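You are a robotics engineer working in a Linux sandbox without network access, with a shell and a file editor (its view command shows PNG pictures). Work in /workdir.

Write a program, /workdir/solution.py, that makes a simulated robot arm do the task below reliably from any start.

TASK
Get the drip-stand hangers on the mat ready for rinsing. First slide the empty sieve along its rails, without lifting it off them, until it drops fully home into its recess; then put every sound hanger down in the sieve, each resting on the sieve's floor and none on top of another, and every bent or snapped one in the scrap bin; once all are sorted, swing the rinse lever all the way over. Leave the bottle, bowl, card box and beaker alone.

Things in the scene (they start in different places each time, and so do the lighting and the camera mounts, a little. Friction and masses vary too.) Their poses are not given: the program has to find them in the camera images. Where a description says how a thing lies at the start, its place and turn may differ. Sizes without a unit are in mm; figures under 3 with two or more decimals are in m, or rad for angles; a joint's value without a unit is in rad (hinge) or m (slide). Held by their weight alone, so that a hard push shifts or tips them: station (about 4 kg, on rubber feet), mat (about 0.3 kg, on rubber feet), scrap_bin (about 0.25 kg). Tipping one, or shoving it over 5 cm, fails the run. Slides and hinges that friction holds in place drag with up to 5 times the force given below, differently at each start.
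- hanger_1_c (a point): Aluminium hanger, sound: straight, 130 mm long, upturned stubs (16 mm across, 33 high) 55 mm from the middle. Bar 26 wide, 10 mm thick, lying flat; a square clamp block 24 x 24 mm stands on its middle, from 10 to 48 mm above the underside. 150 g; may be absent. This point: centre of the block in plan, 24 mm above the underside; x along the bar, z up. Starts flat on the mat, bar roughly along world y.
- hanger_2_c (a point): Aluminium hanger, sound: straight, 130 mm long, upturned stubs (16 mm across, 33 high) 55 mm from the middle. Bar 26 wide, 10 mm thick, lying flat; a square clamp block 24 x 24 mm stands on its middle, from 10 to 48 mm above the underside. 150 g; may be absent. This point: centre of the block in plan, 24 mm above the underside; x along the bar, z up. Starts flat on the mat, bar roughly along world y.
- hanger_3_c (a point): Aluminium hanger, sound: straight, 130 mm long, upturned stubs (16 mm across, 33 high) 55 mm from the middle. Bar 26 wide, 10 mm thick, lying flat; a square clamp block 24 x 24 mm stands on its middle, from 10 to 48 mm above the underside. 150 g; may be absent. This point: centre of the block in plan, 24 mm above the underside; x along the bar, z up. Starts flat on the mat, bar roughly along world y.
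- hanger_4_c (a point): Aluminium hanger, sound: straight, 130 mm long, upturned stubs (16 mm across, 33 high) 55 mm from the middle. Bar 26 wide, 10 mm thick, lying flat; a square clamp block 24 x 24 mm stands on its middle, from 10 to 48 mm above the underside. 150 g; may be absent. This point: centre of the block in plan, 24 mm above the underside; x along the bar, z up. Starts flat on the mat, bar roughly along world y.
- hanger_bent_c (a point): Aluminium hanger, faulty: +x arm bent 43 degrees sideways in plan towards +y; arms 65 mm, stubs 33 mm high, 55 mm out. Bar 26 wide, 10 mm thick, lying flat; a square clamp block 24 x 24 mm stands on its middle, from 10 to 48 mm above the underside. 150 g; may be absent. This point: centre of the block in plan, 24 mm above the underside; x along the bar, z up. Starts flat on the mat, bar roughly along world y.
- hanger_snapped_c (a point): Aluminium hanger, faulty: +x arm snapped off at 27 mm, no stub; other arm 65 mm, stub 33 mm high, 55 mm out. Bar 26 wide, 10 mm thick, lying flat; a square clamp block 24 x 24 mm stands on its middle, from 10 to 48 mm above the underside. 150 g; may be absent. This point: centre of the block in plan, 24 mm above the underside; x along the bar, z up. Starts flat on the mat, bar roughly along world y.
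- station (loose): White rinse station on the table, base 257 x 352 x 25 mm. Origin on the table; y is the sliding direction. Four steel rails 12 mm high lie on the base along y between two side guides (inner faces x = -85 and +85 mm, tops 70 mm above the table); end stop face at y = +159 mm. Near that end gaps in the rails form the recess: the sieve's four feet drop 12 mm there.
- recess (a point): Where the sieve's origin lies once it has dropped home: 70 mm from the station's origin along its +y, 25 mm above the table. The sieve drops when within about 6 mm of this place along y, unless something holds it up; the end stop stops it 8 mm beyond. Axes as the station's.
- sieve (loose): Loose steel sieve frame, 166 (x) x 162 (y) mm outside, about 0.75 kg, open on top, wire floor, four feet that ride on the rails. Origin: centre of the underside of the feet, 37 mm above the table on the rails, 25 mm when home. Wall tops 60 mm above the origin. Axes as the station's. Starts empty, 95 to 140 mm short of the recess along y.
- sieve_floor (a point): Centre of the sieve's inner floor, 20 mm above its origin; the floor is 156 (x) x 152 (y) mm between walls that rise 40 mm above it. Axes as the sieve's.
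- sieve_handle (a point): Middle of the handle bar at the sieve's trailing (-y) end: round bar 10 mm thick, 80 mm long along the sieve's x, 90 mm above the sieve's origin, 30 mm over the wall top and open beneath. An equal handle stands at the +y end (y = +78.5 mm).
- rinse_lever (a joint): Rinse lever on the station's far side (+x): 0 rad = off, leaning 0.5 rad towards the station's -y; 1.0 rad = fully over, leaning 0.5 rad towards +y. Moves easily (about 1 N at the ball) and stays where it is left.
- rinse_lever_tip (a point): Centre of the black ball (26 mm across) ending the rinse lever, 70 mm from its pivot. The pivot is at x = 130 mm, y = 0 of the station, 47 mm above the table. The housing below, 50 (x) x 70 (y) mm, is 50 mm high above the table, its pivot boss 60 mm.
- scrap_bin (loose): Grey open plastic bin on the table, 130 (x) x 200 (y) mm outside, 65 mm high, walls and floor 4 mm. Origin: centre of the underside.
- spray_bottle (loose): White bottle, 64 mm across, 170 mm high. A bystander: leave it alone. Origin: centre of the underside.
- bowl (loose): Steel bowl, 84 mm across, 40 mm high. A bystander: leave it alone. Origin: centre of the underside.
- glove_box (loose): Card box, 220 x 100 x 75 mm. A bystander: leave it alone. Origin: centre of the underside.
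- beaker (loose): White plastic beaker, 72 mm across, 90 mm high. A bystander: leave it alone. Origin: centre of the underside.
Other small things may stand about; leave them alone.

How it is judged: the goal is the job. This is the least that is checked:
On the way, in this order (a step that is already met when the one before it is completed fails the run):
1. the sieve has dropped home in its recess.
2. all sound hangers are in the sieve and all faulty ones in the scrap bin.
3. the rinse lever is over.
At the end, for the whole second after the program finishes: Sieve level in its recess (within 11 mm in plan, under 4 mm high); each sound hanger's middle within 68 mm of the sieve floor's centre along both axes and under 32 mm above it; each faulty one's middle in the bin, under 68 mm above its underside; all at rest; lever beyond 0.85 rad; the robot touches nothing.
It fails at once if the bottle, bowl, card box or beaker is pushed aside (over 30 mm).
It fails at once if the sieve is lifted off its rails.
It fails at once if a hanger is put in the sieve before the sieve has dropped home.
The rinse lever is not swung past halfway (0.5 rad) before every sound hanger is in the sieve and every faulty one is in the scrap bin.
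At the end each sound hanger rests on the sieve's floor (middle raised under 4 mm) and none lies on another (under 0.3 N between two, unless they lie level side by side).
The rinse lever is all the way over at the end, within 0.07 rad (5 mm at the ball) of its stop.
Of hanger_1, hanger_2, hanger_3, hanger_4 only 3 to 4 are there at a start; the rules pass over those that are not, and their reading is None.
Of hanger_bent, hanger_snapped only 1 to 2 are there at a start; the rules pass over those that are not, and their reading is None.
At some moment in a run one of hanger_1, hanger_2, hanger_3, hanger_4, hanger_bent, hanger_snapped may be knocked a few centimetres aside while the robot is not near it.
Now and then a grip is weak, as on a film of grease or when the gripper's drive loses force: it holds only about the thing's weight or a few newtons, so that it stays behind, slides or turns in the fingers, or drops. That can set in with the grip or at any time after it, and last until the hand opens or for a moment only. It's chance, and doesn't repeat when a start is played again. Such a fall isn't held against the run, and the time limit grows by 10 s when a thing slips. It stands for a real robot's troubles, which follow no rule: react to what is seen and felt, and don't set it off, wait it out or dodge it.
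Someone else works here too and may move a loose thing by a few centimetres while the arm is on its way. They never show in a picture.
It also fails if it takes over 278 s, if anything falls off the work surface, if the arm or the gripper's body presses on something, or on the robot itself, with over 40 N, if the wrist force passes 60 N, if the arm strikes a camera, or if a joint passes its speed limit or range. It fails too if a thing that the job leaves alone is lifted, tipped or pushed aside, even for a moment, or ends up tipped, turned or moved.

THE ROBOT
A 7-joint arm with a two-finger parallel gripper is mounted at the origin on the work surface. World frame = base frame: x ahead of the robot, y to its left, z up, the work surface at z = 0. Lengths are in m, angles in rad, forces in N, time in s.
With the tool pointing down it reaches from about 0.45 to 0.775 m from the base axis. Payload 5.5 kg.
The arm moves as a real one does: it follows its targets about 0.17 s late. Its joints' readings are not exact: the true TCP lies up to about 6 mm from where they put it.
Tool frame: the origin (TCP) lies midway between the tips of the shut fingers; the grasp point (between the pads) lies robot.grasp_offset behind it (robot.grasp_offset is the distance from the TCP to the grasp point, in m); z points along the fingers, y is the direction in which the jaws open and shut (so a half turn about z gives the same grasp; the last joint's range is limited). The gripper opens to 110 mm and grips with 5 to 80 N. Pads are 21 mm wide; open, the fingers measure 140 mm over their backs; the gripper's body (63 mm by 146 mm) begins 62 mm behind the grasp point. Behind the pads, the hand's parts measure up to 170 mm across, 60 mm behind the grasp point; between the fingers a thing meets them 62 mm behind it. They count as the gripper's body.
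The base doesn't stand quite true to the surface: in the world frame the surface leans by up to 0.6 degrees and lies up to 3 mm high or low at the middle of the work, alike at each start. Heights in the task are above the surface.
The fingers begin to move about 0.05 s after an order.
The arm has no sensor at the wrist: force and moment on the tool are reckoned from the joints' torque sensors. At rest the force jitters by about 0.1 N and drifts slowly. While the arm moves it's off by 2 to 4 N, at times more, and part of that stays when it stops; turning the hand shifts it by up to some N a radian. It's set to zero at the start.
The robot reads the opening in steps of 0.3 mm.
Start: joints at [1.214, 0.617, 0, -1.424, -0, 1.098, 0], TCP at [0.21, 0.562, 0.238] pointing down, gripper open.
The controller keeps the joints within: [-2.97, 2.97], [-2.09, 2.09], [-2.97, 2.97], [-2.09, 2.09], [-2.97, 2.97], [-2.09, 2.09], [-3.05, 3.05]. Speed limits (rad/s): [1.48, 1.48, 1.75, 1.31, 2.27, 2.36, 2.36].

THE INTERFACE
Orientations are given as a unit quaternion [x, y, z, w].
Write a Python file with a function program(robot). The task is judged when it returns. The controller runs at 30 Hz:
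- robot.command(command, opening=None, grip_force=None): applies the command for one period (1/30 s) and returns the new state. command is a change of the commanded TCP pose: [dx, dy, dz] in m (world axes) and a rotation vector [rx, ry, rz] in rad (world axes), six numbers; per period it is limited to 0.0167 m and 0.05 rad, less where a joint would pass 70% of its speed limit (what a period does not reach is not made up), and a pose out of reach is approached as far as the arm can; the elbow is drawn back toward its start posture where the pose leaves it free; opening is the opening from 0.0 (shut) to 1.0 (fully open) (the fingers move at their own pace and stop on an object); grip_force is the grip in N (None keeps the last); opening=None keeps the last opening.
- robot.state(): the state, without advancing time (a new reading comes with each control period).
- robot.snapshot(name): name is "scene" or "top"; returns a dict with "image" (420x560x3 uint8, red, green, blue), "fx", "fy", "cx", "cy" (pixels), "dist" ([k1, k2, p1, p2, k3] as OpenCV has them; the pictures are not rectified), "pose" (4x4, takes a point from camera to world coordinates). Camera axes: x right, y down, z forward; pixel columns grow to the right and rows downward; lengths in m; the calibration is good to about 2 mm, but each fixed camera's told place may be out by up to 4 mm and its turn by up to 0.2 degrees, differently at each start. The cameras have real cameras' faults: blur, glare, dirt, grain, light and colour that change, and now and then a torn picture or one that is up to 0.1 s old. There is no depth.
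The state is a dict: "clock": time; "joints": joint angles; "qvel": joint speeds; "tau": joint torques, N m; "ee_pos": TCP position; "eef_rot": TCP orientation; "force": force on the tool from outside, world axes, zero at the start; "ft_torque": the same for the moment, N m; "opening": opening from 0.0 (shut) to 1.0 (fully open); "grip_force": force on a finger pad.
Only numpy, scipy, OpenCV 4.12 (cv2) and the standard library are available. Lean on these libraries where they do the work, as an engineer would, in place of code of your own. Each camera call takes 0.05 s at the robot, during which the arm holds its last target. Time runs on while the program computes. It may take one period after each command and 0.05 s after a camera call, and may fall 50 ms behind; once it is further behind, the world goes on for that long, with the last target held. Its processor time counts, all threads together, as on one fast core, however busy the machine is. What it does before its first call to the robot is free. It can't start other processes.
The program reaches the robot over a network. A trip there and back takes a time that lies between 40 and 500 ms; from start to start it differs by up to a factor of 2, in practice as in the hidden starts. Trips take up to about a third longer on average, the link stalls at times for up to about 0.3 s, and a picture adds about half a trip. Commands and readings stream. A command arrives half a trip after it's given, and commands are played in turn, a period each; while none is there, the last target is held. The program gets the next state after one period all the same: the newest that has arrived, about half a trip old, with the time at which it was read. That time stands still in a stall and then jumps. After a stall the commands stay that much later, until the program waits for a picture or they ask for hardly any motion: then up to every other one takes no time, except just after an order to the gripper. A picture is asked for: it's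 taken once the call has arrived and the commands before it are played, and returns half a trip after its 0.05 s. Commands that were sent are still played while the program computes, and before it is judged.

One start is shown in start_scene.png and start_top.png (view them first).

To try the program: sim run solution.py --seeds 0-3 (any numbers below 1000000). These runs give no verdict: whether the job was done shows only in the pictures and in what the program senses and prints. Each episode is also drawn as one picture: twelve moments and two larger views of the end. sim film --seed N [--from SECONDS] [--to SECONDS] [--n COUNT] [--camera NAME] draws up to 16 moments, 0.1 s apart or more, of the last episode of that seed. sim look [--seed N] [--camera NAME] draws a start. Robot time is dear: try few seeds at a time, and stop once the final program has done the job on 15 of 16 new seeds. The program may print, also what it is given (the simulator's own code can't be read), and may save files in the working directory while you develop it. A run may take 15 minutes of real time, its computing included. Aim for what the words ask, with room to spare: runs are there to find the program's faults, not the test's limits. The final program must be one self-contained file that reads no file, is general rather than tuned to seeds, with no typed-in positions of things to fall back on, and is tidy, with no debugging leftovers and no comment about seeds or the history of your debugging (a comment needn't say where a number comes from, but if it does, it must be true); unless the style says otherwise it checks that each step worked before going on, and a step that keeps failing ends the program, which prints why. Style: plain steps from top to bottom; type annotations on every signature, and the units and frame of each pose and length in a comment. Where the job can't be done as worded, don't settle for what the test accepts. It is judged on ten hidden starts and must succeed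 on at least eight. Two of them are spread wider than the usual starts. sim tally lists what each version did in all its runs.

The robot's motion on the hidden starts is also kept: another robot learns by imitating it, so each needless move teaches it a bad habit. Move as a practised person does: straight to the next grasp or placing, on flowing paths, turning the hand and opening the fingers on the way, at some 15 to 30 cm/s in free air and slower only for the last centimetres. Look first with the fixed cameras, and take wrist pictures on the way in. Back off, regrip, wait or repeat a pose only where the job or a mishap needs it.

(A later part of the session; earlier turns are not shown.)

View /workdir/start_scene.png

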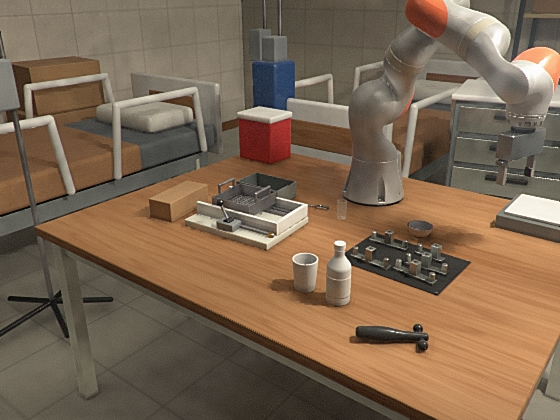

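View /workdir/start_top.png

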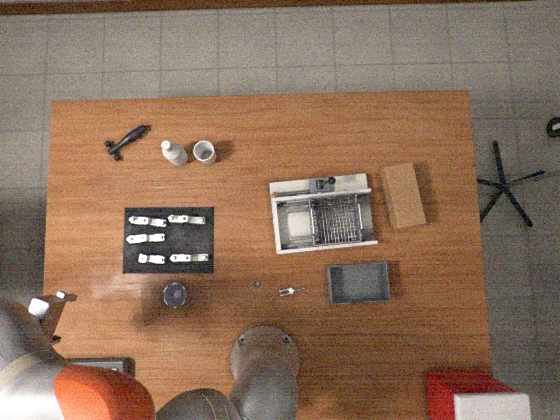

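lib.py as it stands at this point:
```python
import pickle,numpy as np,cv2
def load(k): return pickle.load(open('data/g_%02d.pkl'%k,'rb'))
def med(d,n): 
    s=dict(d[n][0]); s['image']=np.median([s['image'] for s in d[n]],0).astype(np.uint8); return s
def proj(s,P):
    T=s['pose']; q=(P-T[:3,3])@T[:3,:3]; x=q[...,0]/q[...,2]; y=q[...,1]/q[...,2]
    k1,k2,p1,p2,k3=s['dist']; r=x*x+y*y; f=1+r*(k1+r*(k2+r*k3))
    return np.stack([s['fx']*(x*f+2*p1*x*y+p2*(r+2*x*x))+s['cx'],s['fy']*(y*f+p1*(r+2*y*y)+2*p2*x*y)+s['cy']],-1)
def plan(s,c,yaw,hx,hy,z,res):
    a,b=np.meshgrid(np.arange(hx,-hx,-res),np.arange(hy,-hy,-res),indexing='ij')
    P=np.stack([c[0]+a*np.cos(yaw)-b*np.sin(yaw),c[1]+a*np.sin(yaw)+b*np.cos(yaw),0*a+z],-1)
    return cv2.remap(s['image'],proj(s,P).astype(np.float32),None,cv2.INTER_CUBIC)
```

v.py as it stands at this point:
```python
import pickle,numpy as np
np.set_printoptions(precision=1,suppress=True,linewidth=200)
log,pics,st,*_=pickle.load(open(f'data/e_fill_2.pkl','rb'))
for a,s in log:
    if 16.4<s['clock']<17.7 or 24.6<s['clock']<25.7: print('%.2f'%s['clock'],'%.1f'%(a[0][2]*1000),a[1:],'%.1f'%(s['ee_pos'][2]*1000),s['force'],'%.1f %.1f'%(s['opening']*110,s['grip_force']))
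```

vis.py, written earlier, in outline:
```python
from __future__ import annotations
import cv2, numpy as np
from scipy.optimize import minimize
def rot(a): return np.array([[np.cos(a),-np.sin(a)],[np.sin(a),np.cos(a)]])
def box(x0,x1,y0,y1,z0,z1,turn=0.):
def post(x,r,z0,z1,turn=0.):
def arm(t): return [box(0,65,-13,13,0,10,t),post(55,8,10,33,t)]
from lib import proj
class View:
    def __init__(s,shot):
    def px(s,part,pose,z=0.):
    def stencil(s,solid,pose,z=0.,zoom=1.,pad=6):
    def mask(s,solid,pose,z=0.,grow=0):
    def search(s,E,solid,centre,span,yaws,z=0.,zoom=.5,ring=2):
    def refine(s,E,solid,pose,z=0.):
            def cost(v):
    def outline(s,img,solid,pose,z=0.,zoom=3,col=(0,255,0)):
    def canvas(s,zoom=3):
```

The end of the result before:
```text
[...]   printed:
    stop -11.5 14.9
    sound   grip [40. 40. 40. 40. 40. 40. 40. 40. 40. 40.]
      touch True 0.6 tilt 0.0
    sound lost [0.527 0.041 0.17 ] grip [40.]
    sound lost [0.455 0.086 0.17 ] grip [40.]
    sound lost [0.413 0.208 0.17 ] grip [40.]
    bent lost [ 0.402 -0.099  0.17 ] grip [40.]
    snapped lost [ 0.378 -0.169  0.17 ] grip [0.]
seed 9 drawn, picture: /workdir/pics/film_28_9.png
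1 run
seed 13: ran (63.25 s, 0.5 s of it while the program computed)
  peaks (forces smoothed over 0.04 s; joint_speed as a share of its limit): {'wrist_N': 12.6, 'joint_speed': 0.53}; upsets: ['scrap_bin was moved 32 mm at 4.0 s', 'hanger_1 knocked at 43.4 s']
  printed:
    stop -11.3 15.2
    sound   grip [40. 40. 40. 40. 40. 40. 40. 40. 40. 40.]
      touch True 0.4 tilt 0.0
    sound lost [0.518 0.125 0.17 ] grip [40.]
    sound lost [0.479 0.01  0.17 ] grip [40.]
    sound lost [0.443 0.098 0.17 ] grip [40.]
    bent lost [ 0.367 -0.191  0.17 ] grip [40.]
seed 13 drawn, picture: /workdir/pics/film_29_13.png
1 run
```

```bash
cd /workdir; cat > v.py <<'E'
import pickle,numpy as np,cv2
from lib import *
rows=[]
for k in range(4):
    log,pics,st,*_=pickle.load(open(f'data/e_drop_{k}.pkl','rb'))
    P=[p for p in pics if p[0]=='dropped']
    T=[]
    for p,q in zip(P[::2],P[1::2]):
        c=p[4][1][:2]+[0,-.06]
        t=plan(p[2],c,0,.13,.19,.03,.001)[...,::-1]
        u=proj(q[2],np.r_[c,.04]).astype(int)
        s=cv2.resize(q[2]['image'][u[1]-28:u[1]+27,u[0]-47:u[0]+48,::-1],(380,220),interpolation=cv2.INTER_CUBIC)
        T.append(np.vstack([t[:260,:380],s]))
    rows.append(np.hstack((T+[T[0]*0]*3)[:5]))
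cv2.imwrite('a.png',np.vstack(rows[:2]));cv2.imwrite('b.png',np.vstack(rows[2:]))
E
python3 v.py
```

View /workdir/a.png

View /workdir/b.png

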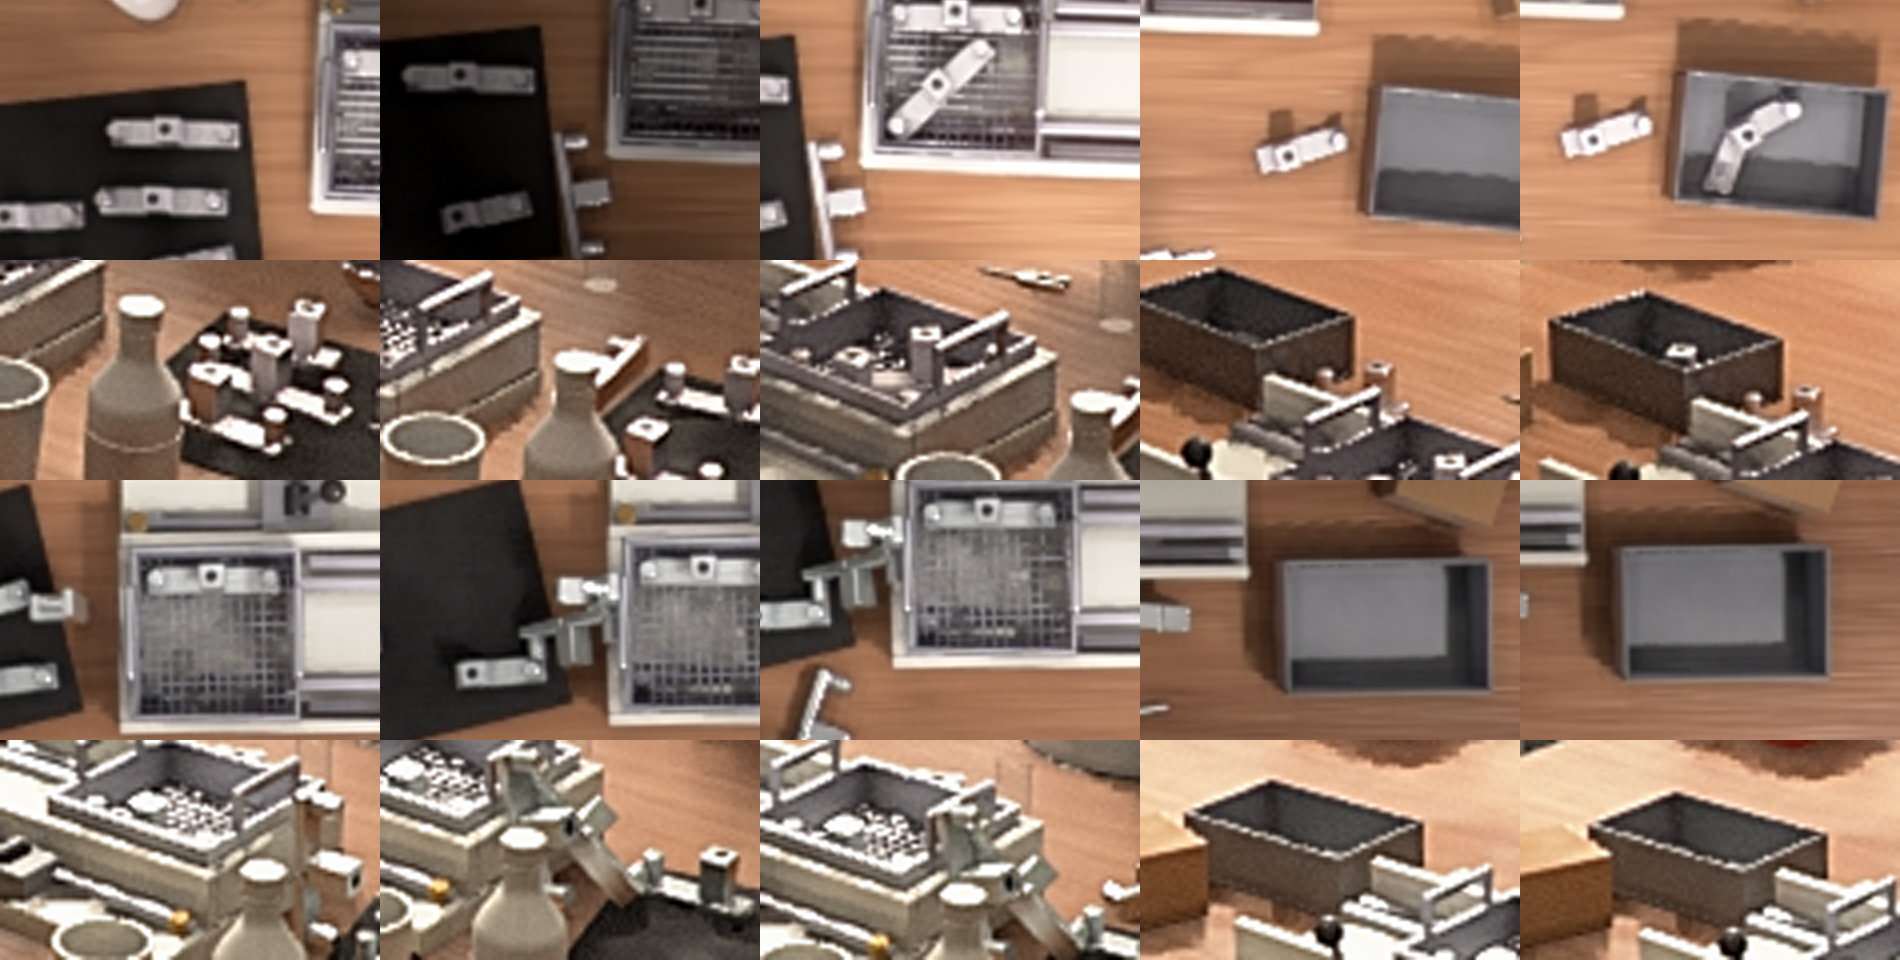

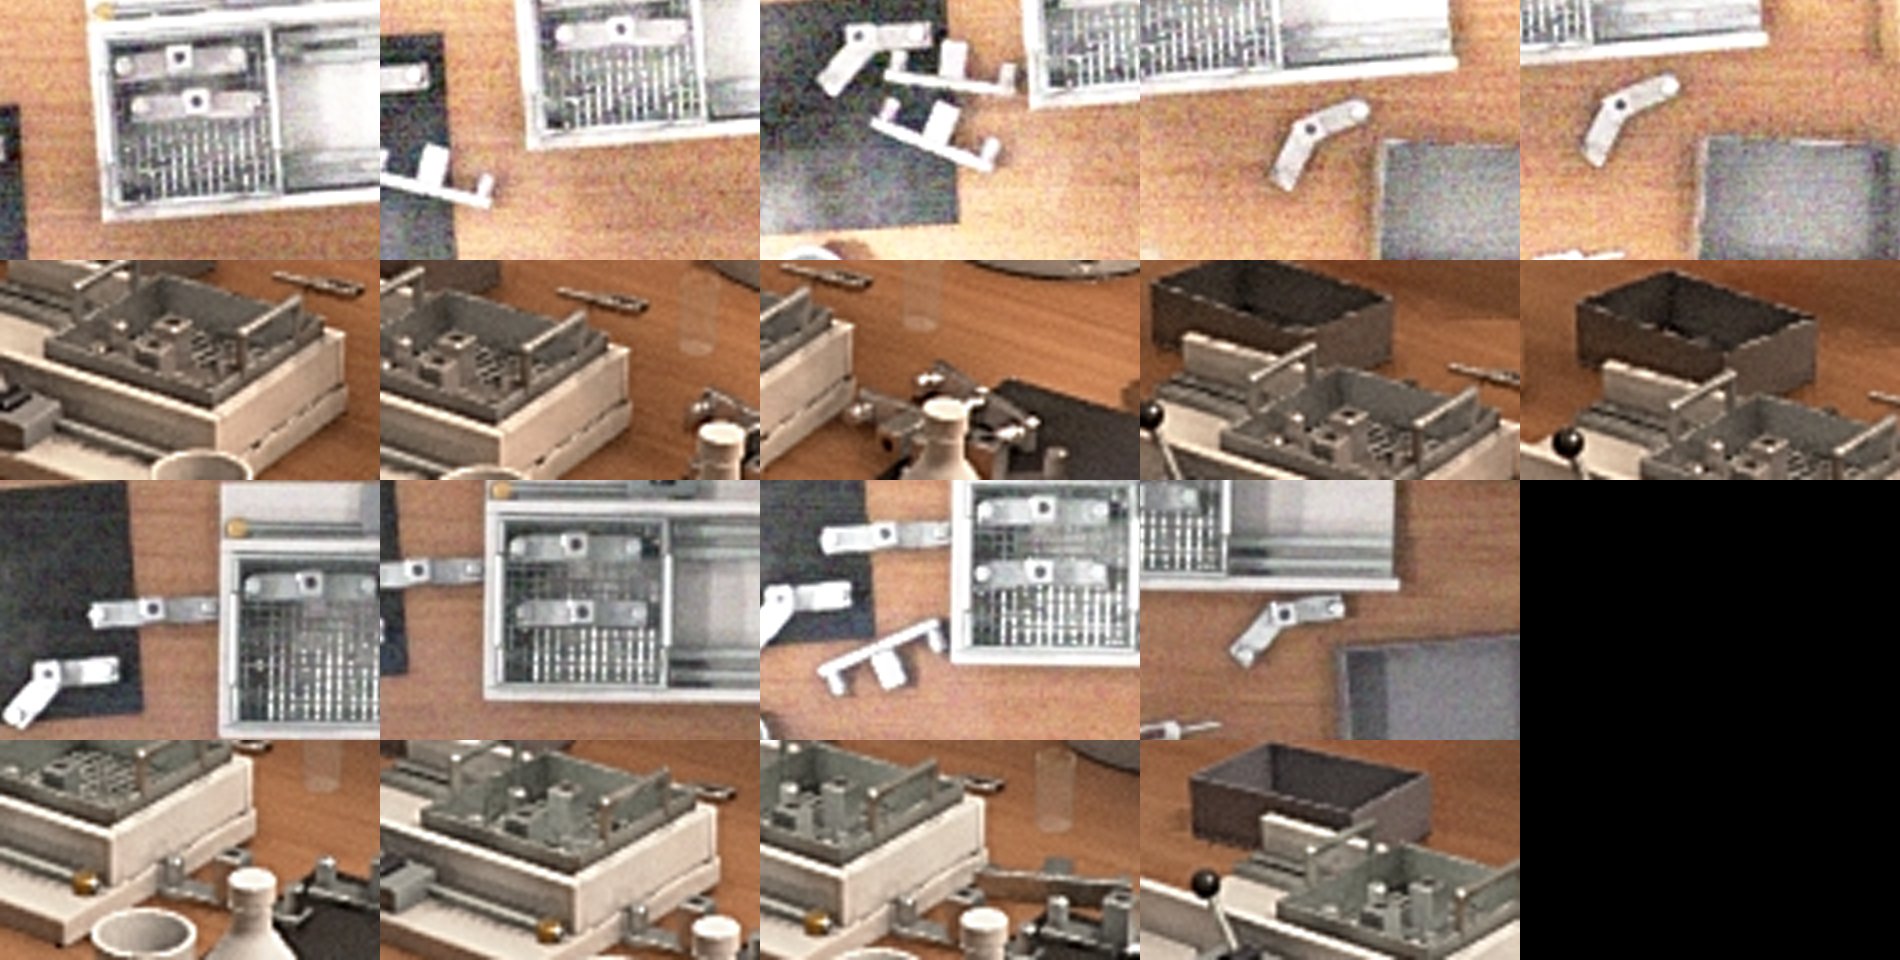

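```bash
cd /workdir; cat > v.py <<'E'
import pickle,numpy as np,cv2,glob
from vis import *
for f in sorted(glob.glob('data/e_*.pkl')):
    log,pics,*_=pickle.load(open(f,'rb')); out=[];cur=[]
    for a,s in log:
        if a[2]==40 and 22<s['opening']*110<25: cur.append(s['grip_force'])
        elif cur:
            c=np.array(cur[3:]); 
            if len(c): out.append('ok' if c.min()>36 else str(c[::3].round().astype(int)))
            cur=[]
    print(f,out)
def ev(v):
    w=v.wood.mean(); L=v.rgb.mean(2)
    M=L*np.clip(v.grey*1.5,0,1)
    M=cv2.morphologyEx(M,cv2.MORPH_OPEN,np.ones((3,3),np.uint8))
    bg=cv2.blur(cv2.morphologyEx(M,cv2.MORPH_OPEN,np.ones((25,25),np.uint8)),(5,5))
    E=np.clip((M-bg)/(np.minimum(.7*w,np.maximum(255-bg,60)*.7)),0,1)
    k=np.zeros((9,9),np.uint8); cv2.circle(k,(4,4),4,1,1); k=np.array(np.abs(np.hypot(*np.mgrid[-4:5,-4:5])-3.4)<.5,np.uint8)
    S=cv2.GaussianBlur(L,(0,0),.6); ring=cv2.erode(S,k)
    Hh=np.clip((ring-cv2.blur(L,(2,2)))/(ring+20)/.3,0,1)
    return E,Hh
T=[]
for f,n in (('fill_0',-2),('fill_1',-1),('fill_3',-2),('fill_4',-1),('fill_4',-2),('drop_0',-1),('drop_1',-1),('drop_2',-1),('drop_3',-1)):
    log,pics,*_=pickle.load(open(f'data/e_{f}.pkl','rb'))
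    p=[p for p in pics if p[1]=='top' and p[0] in('grip','end','dropped')][n]
    v=View(p[2]); E,Hh=ev(v)
    c=np.dstack([E*200,E*200,np.maximum(E*200,0)]); c[...,2]=np.maximum(c[...,2],Hh*255); c[...,:2]*=(1-Hh)[...,None]
    g=lambda i:cv2.resize(i[110:510,50:260].transpose(1,0,2)[::-1,::-1].astype(np.uint8),None,fx=1.5,fy=1.5)
    T.append(np.vstack([g(v.rgb[...,::-1]),g(c)]))
cv2.imwrite('a.png',np.vstack([np.hstack(T[i:i+3]) for i in (0,3,6)]))
E
python3 v.py
```

View /workdir/a.png

```text
data/e_drop_0.pkl ['ok', 'ok', 'ok', '[40 40 40 40 40 40 40 40 40 40 40 40 40 40 40 13 40 40 40 40 40 40 40]', 'ok', 'ok']
data/e_drop_1.pkl ['ok', 'ok', 'ok', 'ok', 'ok']
data/e_drop_2.pkl ['ok', 'ok', 'ok', 'ok', 'ok']
data/e_drop_3.pkl ['ok', 'ok', 'ok', 'ok', 'ok']
data/e_fill_0.pkl ['ok', 'ok', 'ok']
data/e_fill_1.pkl ['ok', 'ok']
data/e_fill_2.pkl ['ok', '[40 40 40 40 40 40 40 10 40 40 40 40 40 40 40 40 40 40 40 40 40 40 40 40\n 40 40]', 'ok', 'ok']
data/e_fill_3.pkl ['ok', 'ok', 'ok', 'ok']
data/e_fill_4.pkl ['ok', 'ok', 'ok']
```

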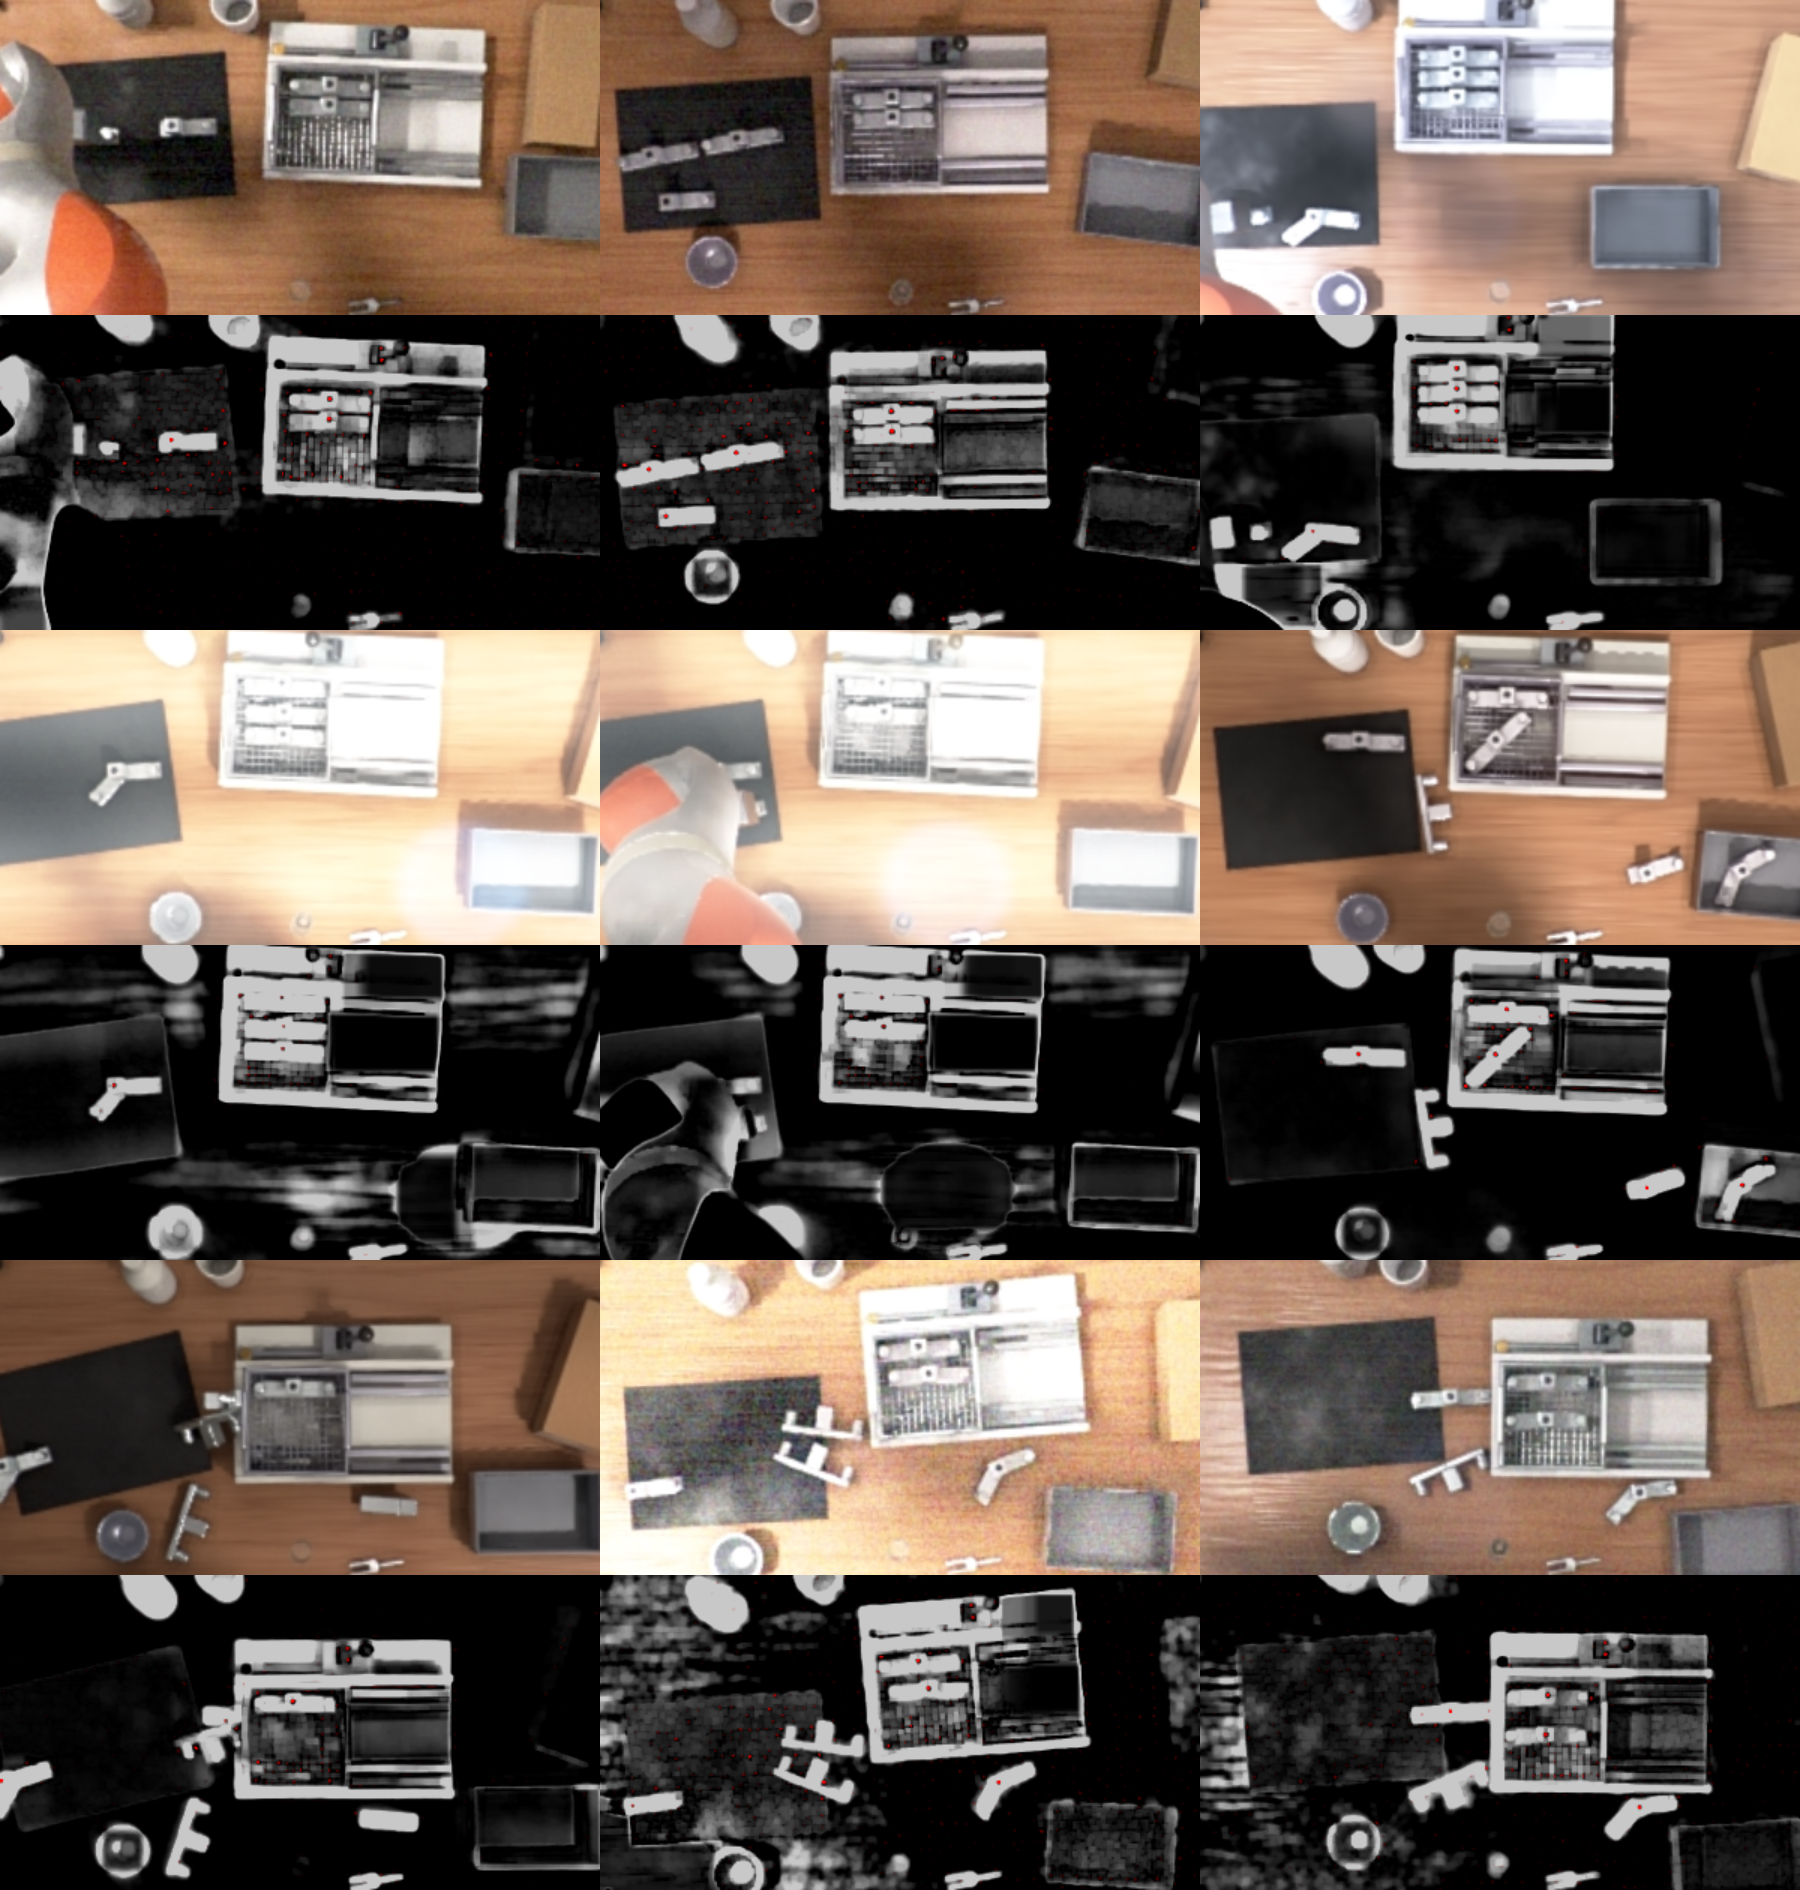

